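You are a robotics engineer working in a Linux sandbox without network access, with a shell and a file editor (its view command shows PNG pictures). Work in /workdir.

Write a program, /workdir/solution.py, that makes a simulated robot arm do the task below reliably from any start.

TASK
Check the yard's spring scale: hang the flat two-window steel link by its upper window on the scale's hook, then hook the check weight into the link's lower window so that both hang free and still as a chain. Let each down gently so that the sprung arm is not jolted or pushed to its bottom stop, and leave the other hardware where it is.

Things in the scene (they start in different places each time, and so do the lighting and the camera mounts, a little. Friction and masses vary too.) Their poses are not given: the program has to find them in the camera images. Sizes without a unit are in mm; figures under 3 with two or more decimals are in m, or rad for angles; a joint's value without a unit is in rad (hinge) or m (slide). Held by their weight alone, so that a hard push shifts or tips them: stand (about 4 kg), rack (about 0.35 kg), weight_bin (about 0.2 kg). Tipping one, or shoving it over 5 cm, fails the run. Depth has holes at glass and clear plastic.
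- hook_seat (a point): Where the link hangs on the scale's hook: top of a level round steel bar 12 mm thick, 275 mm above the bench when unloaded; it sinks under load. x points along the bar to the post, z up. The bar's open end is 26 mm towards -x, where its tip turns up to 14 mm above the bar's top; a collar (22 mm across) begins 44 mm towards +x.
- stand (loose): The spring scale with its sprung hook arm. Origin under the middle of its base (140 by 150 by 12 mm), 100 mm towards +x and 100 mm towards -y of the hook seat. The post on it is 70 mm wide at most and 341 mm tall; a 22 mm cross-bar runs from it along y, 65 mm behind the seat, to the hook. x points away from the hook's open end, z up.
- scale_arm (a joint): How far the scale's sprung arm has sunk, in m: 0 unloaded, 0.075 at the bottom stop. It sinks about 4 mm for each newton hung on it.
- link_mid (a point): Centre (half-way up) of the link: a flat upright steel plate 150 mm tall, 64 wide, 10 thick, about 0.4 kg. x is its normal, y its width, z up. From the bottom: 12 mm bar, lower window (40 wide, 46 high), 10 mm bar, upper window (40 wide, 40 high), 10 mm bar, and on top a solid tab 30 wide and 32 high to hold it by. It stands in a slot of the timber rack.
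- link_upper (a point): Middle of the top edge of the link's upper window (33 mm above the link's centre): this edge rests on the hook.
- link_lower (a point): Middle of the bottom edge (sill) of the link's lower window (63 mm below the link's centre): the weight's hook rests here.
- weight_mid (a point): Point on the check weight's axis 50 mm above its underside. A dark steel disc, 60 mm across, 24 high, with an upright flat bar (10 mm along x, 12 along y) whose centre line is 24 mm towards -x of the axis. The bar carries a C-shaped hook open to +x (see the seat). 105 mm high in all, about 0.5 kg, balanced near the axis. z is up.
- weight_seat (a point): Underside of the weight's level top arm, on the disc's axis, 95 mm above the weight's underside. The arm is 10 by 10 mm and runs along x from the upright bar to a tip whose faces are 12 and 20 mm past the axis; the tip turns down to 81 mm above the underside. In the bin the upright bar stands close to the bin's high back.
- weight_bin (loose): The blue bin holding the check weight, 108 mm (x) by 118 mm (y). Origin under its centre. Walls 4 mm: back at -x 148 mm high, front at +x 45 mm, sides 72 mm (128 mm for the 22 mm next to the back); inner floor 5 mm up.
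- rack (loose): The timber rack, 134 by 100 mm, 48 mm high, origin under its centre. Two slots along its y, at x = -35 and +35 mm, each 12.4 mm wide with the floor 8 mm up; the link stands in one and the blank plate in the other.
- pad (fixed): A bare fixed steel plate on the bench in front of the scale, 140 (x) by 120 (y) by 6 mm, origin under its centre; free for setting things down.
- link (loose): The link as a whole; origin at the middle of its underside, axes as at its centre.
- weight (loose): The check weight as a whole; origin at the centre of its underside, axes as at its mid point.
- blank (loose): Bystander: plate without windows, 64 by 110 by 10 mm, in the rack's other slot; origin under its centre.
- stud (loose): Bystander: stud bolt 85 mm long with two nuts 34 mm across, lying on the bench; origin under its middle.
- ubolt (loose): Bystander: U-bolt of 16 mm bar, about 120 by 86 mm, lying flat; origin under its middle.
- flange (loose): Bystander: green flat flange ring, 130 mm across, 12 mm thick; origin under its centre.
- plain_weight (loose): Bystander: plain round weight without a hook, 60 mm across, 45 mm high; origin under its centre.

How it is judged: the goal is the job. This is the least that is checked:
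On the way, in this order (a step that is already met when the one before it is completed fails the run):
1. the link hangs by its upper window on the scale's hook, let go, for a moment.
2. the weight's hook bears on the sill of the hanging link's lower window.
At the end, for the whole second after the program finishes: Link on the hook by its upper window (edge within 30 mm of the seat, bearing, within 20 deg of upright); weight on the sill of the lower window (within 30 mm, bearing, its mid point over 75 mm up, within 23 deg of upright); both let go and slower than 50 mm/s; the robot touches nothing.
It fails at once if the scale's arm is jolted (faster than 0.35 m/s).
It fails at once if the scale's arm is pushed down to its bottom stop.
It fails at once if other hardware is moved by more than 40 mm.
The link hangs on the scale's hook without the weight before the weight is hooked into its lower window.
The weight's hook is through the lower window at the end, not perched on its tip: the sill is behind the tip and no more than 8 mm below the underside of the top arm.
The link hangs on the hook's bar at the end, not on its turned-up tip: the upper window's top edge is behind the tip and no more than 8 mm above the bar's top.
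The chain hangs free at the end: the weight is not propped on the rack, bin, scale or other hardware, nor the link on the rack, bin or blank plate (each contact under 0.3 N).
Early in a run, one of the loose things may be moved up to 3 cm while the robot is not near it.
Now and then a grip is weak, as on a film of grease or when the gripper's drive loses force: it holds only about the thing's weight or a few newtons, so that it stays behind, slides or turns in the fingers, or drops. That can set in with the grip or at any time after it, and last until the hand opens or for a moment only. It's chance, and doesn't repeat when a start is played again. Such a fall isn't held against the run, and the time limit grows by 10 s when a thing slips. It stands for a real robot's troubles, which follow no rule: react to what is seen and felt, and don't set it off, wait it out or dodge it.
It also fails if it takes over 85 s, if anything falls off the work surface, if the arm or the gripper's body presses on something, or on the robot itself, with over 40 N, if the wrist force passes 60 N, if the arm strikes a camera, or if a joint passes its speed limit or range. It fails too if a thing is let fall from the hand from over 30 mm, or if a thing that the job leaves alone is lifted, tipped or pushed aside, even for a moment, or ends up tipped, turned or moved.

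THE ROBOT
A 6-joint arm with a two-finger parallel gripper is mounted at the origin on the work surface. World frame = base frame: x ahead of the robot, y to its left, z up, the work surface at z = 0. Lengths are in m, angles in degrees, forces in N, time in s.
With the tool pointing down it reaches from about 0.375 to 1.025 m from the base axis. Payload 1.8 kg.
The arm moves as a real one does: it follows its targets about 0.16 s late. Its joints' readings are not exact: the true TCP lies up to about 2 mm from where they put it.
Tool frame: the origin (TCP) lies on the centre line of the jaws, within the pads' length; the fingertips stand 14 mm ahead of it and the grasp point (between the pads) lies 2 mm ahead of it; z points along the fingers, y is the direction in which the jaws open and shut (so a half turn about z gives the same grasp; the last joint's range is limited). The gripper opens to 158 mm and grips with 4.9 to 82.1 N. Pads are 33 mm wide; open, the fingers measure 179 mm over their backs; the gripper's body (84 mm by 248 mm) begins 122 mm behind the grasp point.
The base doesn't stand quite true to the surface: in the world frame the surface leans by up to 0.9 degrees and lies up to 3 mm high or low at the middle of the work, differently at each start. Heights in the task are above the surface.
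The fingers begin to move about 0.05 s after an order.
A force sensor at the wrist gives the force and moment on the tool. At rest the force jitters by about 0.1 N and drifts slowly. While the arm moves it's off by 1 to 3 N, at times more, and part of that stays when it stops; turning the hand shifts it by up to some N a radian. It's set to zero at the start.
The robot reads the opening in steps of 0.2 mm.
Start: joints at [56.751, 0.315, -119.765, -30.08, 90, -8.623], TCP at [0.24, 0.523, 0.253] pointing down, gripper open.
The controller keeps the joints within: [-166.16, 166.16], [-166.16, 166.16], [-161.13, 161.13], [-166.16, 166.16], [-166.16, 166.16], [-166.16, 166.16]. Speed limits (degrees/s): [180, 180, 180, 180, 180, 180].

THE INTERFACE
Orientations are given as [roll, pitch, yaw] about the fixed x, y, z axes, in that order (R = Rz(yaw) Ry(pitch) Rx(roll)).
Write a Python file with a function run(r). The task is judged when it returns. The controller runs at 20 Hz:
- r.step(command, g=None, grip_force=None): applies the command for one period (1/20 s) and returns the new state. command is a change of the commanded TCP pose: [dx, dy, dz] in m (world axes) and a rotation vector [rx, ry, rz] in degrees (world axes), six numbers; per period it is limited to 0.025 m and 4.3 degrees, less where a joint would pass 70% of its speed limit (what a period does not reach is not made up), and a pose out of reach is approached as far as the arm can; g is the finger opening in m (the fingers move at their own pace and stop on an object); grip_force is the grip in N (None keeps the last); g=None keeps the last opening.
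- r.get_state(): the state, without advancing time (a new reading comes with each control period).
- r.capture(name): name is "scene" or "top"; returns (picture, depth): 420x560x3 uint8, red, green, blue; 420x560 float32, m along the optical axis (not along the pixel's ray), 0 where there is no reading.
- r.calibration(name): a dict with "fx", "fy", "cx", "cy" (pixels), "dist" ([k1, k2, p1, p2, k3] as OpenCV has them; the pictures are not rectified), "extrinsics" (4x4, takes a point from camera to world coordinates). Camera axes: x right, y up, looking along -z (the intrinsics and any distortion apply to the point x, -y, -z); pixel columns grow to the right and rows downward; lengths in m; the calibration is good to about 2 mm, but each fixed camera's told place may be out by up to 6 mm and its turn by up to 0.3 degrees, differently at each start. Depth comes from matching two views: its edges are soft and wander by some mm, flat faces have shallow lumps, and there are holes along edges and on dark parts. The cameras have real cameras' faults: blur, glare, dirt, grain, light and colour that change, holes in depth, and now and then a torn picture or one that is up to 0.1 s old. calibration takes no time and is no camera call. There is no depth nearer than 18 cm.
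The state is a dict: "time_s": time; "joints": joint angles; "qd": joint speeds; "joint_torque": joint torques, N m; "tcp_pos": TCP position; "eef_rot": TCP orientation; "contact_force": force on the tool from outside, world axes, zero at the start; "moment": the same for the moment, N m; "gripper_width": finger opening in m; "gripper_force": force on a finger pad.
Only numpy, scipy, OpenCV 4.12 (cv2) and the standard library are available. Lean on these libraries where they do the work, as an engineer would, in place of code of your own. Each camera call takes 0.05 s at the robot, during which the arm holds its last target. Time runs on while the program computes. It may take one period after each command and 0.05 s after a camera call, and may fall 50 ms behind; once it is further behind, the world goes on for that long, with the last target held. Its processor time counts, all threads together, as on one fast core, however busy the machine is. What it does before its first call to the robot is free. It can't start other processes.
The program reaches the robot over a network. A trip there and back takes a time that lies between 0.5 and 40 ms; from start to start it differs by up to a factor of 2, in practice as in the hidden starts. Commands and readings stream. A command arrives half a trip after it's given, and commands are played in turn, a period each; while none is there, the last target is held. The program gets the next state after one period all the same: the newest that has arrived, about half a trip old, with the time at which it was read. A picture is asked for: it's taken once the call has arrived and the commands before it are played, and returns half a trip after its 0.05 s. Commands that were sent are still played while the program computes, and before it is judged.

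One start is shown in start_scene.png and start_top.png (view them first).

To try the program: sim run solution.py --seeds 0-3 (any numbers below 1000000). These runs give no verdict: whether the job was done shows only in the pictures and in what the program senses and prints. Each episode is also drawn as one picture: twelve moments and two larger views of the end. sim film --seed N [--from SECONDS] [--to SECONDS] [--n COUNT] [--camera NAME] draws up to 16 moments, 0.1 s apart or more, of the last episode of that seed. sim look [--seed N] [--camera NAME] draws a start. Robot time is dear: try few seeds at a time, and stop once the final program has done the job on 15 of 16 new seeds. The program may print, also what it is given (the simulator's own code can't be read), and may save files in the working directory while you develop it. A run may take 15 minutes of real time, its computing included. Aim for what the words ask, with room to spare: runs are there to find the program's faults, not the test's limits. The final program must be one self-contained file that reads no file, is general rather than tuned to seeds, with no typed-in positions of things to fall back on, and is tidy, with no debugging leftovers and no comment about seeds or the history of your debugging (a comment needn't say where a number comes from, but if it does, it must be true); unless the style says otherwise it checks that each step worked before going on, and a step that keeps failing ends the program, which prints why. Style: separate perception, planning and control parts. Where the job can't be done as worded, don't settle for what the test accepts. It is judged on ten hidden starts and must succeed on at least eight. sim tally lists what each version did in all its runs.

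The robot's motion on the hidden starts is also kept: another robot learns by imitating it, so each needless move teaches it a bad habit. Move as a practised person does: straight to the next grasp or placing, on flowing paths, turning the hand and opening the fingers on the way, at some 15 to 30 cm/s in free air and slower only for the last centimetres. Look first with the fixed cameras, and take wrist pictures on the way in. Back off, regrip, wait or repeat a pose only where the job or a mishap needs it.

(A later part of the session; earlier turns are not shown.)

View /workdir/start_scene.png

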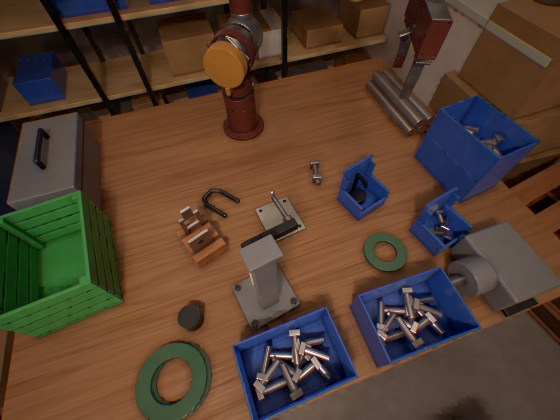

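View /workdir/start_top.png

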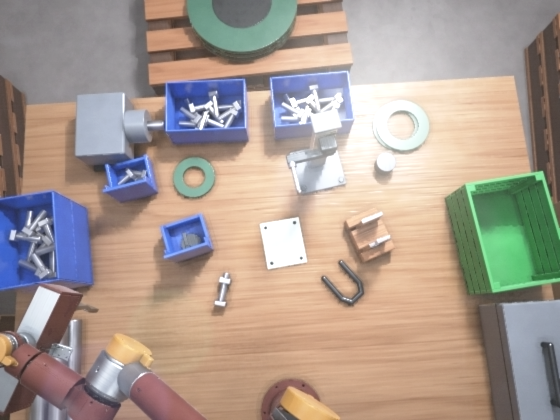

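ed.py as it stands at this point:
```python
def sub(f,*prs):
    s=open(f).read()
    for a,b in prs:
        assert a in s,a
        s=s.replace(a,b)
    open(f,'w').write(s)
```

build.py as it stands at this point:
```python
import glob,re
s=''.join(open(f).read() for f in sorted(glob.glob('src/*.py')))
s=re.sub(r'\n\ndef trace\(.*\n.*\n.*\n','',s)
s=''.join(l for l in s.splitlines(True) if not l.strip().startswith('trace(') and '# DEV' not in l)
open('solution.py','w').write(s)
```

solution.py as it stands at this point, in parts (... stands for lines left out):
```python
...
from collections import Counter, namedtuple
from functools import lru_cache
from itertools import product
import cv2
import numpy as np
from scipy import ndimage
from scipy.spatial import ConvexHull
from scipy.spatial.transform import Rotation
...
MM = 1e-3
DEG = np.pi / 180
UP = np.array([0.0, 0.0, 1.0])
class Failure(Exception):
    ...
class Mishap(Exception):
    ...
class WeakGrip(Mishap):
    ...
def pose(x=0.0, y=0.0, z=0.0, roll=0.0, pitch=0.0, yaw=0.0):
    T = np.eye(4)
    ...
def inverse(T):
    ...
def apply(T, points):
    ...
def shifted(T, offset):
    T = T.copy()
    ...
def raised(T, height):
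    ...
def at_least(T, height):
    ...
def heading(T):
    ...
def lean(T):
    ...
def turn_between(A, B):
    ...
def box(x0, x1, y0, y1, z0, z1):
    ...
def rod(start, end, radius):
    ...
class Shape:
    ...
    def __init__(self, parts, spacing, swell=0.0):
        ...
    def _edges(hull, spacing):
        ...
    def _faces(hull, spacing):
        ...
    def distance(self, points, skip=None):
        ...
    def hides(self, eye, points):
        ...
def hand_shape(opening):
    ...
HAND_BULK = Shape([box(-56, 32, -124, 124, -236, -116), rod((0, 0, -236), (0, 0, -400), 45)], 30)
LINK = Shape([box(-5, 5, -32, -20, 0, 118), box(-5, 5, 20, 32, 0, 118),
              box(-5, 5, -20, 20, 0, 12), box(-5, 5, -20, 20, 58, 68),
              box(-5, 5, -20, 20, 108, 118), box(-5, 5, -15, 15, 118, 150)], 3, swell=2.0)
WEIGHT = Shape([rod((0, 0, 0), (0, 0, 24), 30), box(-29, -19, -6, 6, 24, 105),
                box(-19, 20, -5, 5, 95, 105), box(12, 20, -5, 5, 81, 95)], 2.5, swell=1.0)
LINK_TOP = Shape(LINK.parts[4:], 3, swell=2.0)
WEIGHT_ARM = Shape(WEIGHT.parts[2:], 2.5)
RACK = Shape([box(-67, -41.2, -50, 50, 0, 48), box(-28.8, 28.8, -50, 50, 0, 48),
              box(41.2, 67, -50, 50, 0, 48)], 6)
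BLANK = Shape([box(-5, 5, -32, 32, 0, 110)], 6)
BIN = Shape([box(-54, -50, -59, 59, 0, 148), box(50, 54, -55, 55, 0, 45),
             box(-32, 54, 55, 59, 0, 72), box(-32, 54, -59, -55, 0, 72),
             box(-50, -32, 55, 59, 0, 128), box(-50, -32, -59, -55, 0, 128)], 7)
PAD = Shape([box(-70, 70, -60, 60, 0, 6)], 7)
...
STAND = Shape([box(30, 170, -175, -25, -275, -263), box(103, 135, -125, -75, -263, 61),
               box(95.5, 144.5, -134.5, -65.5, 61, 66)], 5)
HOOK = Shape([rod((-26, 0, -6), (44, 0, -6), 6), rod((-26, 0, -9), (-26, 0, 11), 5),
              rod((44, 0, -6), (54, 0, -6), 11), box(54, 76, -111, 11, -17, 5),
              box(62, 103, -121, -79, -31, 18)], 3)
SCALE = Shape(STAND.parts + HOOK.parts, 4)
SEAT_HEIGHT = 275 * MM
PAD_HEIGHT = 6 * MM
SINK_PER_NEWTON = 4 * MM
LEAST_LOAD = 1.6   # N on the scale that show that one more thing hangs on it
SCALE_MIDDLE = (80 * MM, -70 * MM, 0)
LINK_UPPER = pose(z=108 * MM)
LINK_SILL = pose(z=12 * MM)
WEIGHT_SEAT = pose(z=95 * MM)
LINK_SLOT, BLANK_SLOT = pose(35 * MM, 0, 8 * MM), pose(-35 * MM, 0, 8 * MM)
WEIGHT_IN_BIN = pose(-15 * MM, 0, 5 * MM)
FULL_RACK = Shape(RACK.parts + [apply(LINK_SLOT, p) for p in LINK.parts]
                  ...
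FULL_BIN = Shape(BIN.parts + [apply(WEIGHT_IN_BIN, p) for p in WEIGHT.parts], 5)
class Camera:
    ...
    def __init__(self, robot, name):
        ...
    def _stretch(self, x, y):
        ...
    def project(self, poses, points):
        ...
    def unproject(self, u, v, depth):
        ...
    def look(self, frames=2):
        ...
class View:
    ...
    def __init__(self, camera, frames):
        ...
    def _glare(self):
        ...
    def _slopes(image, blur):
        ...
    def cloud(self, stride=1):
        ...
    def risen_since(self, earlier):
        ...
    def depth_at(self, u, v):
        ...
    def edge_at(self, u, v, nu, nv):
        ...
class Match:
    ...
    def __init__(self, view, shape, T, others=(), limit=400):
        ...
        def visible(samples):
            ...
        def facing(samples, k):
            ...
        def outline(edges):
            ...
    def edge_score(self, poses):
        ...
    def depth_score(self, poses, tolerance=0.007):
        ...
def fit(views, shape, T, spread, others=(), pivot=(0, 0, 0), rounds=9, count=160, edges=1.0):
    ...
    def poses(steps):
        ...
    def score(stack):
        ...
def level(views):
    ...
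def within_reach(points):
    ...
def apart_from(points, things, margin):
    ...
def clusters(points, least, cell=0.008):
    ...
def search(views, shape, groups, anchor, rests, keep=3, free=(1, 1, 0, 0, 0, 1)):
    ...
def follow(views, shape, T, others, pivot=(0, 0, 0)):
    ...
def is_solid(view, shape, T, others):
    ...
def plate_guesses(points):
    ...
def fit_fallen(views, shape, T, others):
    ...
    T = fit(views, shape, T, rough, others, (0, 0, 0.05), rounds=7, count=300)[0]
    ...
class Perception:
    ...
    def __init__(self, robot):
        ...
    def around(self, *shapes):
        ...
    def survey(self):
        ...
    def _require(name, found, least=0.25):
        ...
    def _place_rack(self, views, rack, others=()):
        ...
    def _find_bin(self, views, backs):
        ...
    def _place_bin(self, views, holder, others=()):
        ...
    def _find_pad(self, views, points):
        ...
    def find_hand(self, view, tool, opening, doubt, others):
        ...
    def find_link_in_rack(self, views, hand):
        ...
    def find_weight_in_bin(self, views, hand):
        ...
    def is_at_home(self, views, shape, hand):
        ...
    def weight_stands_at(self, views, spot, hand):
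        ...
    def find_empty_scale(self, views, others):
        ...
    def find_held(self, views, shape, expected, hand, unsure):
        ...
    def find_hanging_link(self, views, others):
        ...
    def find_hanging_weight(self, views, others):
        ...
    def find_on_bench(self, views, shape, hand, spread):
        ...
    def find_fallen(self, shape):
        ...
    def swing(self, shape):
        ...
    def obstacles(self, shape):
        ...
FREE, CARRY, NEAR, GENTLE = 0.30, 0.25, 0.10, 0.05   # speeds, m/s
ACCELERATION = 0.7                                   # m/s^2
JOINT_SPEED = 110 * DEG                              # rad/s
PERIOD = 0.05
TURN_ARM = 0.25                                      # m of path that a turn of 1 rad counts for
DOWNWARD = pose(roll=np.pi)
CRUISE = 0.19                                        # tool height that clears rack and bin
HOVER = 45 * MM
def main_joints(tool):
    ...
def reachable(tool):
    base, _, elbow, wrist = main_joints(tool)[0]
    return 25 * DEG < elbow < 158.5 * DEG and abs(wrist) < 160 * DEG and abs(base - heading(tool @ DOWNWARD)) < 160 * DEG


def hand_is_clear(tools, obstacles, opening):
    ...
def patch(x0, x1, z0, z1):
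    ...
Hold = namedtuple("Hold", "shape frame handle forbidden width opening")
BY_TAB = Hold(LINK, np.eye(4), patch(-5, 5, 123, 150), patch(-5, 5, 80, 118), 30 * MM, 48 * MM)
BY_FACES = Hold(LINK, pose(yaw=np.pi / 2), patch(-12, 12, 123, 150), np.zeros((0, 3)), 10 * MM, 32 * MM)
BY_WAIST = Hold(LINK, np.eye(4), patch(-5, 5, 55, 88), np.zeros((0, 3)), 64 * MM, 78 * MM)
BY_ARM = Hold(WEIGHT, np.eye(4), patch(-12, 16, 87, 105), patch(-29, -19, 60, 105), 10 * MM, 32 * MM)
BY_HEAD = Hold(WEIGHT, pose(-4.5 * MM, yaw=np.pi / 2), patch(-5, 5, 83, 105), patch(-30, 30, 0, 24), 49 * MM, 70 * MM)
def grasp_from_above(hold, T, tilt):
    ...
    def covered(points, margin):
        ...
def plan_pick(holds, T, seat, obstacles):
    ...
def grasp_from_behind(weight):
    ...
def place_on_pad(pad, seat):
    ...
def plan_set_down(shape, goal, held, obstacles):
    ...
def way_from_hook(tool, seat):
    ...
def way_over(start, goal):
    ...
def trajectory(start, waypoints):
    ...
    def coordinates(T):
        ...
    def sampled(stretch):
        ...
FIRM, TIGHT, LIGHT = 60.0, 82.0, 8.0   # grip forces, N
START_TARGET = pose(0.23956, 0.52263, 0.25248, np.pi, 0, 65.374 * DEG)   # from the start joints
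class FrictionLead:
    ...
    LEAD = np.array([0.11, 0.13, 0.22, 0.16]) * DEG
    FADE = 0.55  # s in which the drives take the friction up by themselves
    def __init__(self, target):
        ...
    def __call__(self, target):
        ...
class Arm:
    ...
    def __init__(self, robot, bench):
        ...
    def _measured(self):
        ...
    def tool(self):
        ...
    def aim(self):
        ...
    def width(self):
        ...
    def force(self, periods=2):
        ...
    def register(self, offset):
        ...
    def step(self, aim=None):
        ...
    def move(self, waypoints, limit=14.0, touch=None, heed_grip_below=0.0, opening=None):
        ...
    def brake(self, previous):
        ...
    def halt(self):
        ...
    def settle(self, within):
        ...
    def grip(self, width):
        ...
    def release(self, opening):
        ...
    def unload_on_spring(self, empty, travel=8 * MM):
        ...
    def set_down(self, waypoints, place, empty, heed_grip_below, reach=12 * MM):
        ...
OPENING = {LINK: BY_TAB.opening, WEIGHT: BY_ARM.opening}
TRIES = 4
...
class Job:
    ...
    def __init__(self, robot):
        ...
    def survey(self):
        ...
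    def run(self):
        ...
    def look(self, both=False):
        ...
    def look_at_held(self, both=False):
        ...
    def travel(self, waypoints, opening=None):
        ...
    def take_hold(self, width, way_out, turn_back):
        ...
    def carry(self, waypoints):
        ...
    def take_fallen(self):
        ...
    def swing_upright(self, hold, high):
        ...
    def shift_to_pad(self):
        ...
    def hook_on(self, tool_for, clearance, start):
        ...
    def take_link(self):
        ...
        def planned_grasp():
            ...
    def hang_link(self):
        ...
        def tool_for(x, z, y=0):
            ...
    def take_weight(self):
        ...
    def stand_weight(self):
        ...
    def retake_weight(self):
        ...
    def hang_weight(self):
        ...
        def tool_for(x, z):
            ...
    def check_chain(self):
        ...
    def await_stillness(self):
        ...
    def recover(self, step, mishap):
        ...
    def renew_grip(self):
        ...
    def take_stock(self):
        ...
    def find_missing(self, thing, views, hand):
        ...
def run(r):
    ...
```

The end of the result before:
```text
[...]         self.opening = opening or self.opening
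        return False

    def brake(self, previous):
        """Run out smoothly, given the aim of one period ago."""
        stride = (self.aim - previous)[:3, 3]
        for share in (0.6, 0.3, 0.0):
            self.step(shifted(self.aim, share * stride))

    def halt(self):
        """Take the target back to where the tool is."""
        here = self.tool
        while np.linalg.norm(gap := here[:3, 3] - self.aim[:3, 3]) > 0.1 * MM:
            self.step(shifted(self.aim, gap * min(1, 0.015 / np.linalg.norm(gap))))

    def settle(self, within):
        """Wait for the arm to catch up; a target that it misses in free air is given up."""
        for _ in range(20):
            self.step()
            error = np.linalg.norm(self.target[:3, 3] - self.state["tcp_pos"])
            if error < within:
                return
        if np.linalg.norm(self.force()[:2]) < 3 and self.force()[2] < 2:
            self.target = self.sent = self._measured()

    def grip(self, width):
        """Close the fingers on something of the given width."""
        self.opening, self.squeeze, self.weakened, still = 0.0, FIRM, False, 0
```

```bash
cd /workdir; python3 - <<'E'
from ed import sub
sub('src/c_plan.py',("    return 25 * DEG < elbow < 158.5 * DEG and abs(wrist) < 160 * DEG and abs(base - heading(tool @ DOWNWARD)) < 160 * DEG","    last = base - heading(tool @ DOWNWARD)\n    return 25 * DEG < elbow < 158.5 * DEG and max(abs(wrist), abs(last)) < 160 * DEG"))
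E
python3 build.py; sim run solution.py --seeds 100-107 | sed 's/(forces smoothed.*limit)//' | grep -v printed:; sim tally | tail -2
```

```text
seed 100: ran (25.62 s, 0.46 s of it while the program computed)
  peaks : {'wrist_N': 10.82, 'joint_speed': 0.52}
    Done: the link hangs on the scale and the weight hangs in the link.
seed 101: ran (28.3 s, 0.55 s of it while the program computed)
  peaks : {'wrist_N': 6.4, 'joint_speed': 0.56}
    20.8 s, hang weight: the grip is weak
    Done: the link hangs on the scale and the weight hangs in the link.
seed 102: ran (27.27 s, 0.38 s of it while the program computed)
  peaks : {'wrist_N': 8.74, 'joint_speed': 0.56}
    Done: the link hangs on the scale and the weight hangs in the link.
seed 103: ran (26.33 s, 0.53 s of it while the program computed)
  peaks : {'wrist_N': 9.18, 'joint_speed': 0.47}
    Done: the link hangs on the scale and the weight hangs in the link.
seed 104: ran (24.62 s, 0.5 s of it while the program computed)
  peaks : {'wrist_N': 10.21, 'joint_speed': 0.53}
    Done: the link hangs on the scale and the weight hangs in the link.
seed 105: ran (26.48 s, 0.46 s of it while the program computed)
  peaks : {'wrist_N': 8.99, 'joint_speed': 0.53}
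    Done: the link hangs on the scale and the weight hangs in the link.
seed 106: ran (26.86 s, 0.63 s of it while the program computed)
  peaks : {'wrist_N': 10.15, 'joint_speed': 0.52}
    19.5 s, hang weight: the grip is weak
    Done: the link hangs on the scale and the weight hangs in the link.
seed 107: ran (25.28 s, 0.55 s of it while the program computed)
  peaks : {'wrist_N': 9.18, 'joint_speed': 0.32}
    Done: the link hangs on the scale and the weight hangs in the link.
seed 100 drawn, picture: /workdir/pics/film_50_100.png
seed 101 drawn, picture: /workdir/pics/film_50_101.png
seed 102 drawn, picture: /workdir/pics/film_50_102.png
seed 103 drawn, picture: /workdir/pics/film_50_103.png
seed 104 drawn, picture: /workdir/pics/film_50_104.png
seed 105 drawn, picture: /workdir/pics/film_50_105.png
seed 106 drawn, picture: /workdir/pics/film_50_106.png
seed 107 drawn, picture: /workdir/pics/film_50_107.png
8 run
version 12, trial.py: 3 runs, on seeds 9,11-12; peak wrist force 12 N, highest fall 124 mm, largest shift of a thing to be left alone 5 mm
version 13, solution.py as it stands: 8 runs, on seeds 100-107; peak wrist force 11 N, highest fall 0 mm, largest shift of a thing to be left alone 2 mm
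```

```bash
cd /workdir; sim run solution.py --seeds 108-115 | sed 's/(forces smoothed.*limit)//' | grep -v -E "printed:|drawn"; sim tally | tail -1
python3 - <<'E'
import cv2,glob,numpy as np
ims=[]
for s in range(100,116):
    im=cv2.imread(glob.glob(f'pics/film_*_{s}.png')[0])
    z=cv2.resize(im[850:1010,810:1000],None,fx=2.1,fy=2.1,interpolation=cv2.INTER_CUBIC);cv2.putText(z,str(s),(5,20),0,.7,(0,255,255),2);ims.append(z)
cv2.imwrite('z.png',np.vstack([np.hstack(ims[i:i+4]) for i in range(0,16,4)]))
E
```

View /workdir/z.png

```text
seed 108: ran (26.52 s, 0.49 s of it while the program computed)
  peaks : {'wrist_N': 7.76, 'joint_speed': 0.54}
    Done: the link hangs on the scale and the weight hangs in the link.
seed 109: ran (24.73 s, 0.5 s of it while the program computed)
  peaks : {'wrist_N': 7.52, 'joint_speed': 0.54}
    Done: the link hangs on the scale and the weight hangs in the link.
seed 110: ran (25.07 s, 0.39 s of it while the program computed)
  peaks : {'wrist_N': 7.17, 'joint_speed': 0.56}
    Done: the link hangs on the scale and the weight hangs in the link.
seed 111: ran (24.25 s, 0.51 s of it while the program computed)
  peaks : {'wrist_N': 8.29, 'joint_speed': 0.46}
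    Done: the link hangs on the scale and the weight hangs in the link.
seed 112: ran (26.7 s, 0.72 s of it while the program computed)
  peaks : {'wrist_N': 10.31, 'joint_speed': 0.54}
    Done: the link hangs on the scale and the weight hangs in the link.
seed 113: ran (26.17 s, 0.59 s of it while the program computed)
  peaks : {'wrist_N': 8.99, 'joint_speed': 0.53}
    Done: the link hangs on the scale and the weight hangs in the link.
seed 114: ran (27.47 s, 0.51 s of it while the program computed)
  peaks : {'wrist_N': 8.79, 'joint_speed': 0.52}
    Done: the link hangs on the scale and the weight hangs in the link.
seed 115: ran (24.62 s, 0.45 s of it while the program computed)
  peaks : {'wrist_N': 9.75, 'joint_speed': 0.5}
    Done: the link hangs on the scale and the weight hangs in the link.
8 run
version 13, solution.py as it stands: 16 runs, on seeds 100-115; peak wrist force 11 N, highest fall 0 mm, largest shift of a thing to be left alone 2 mm
```

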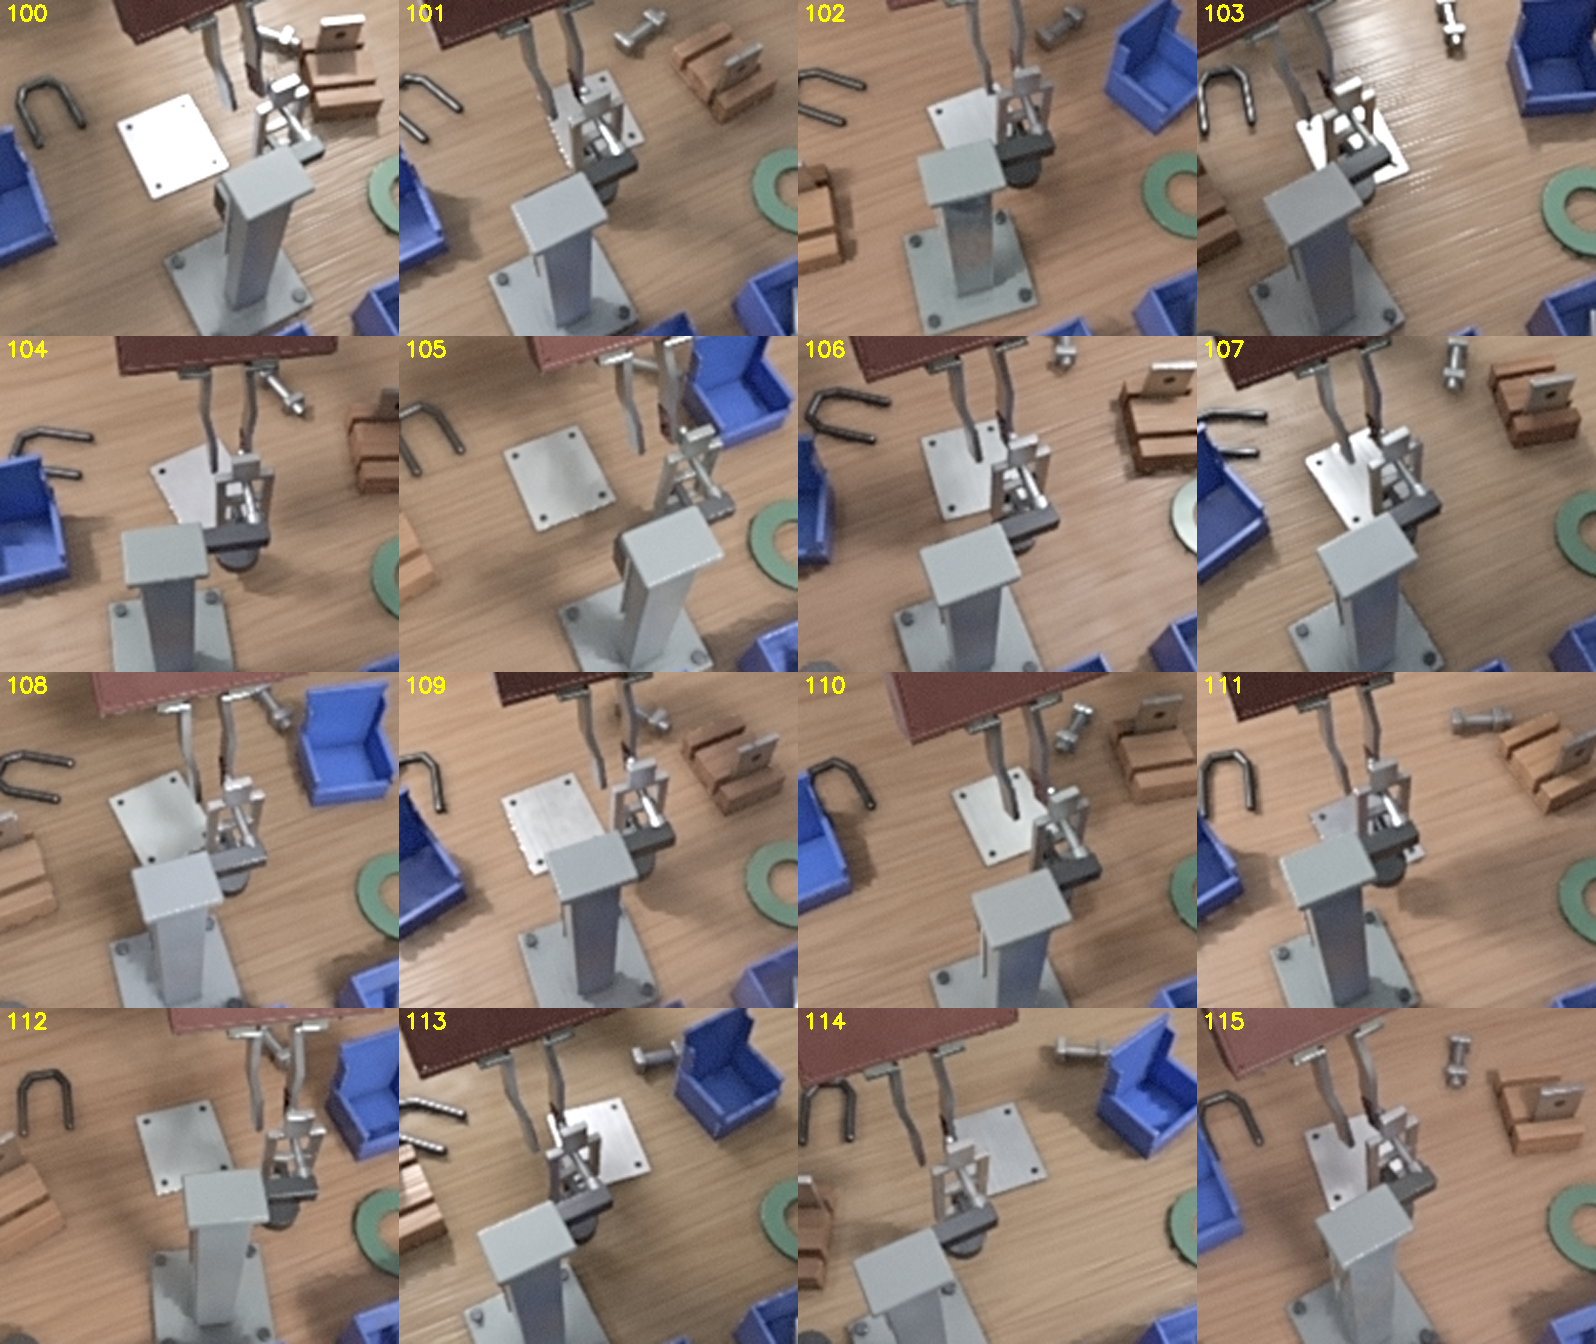

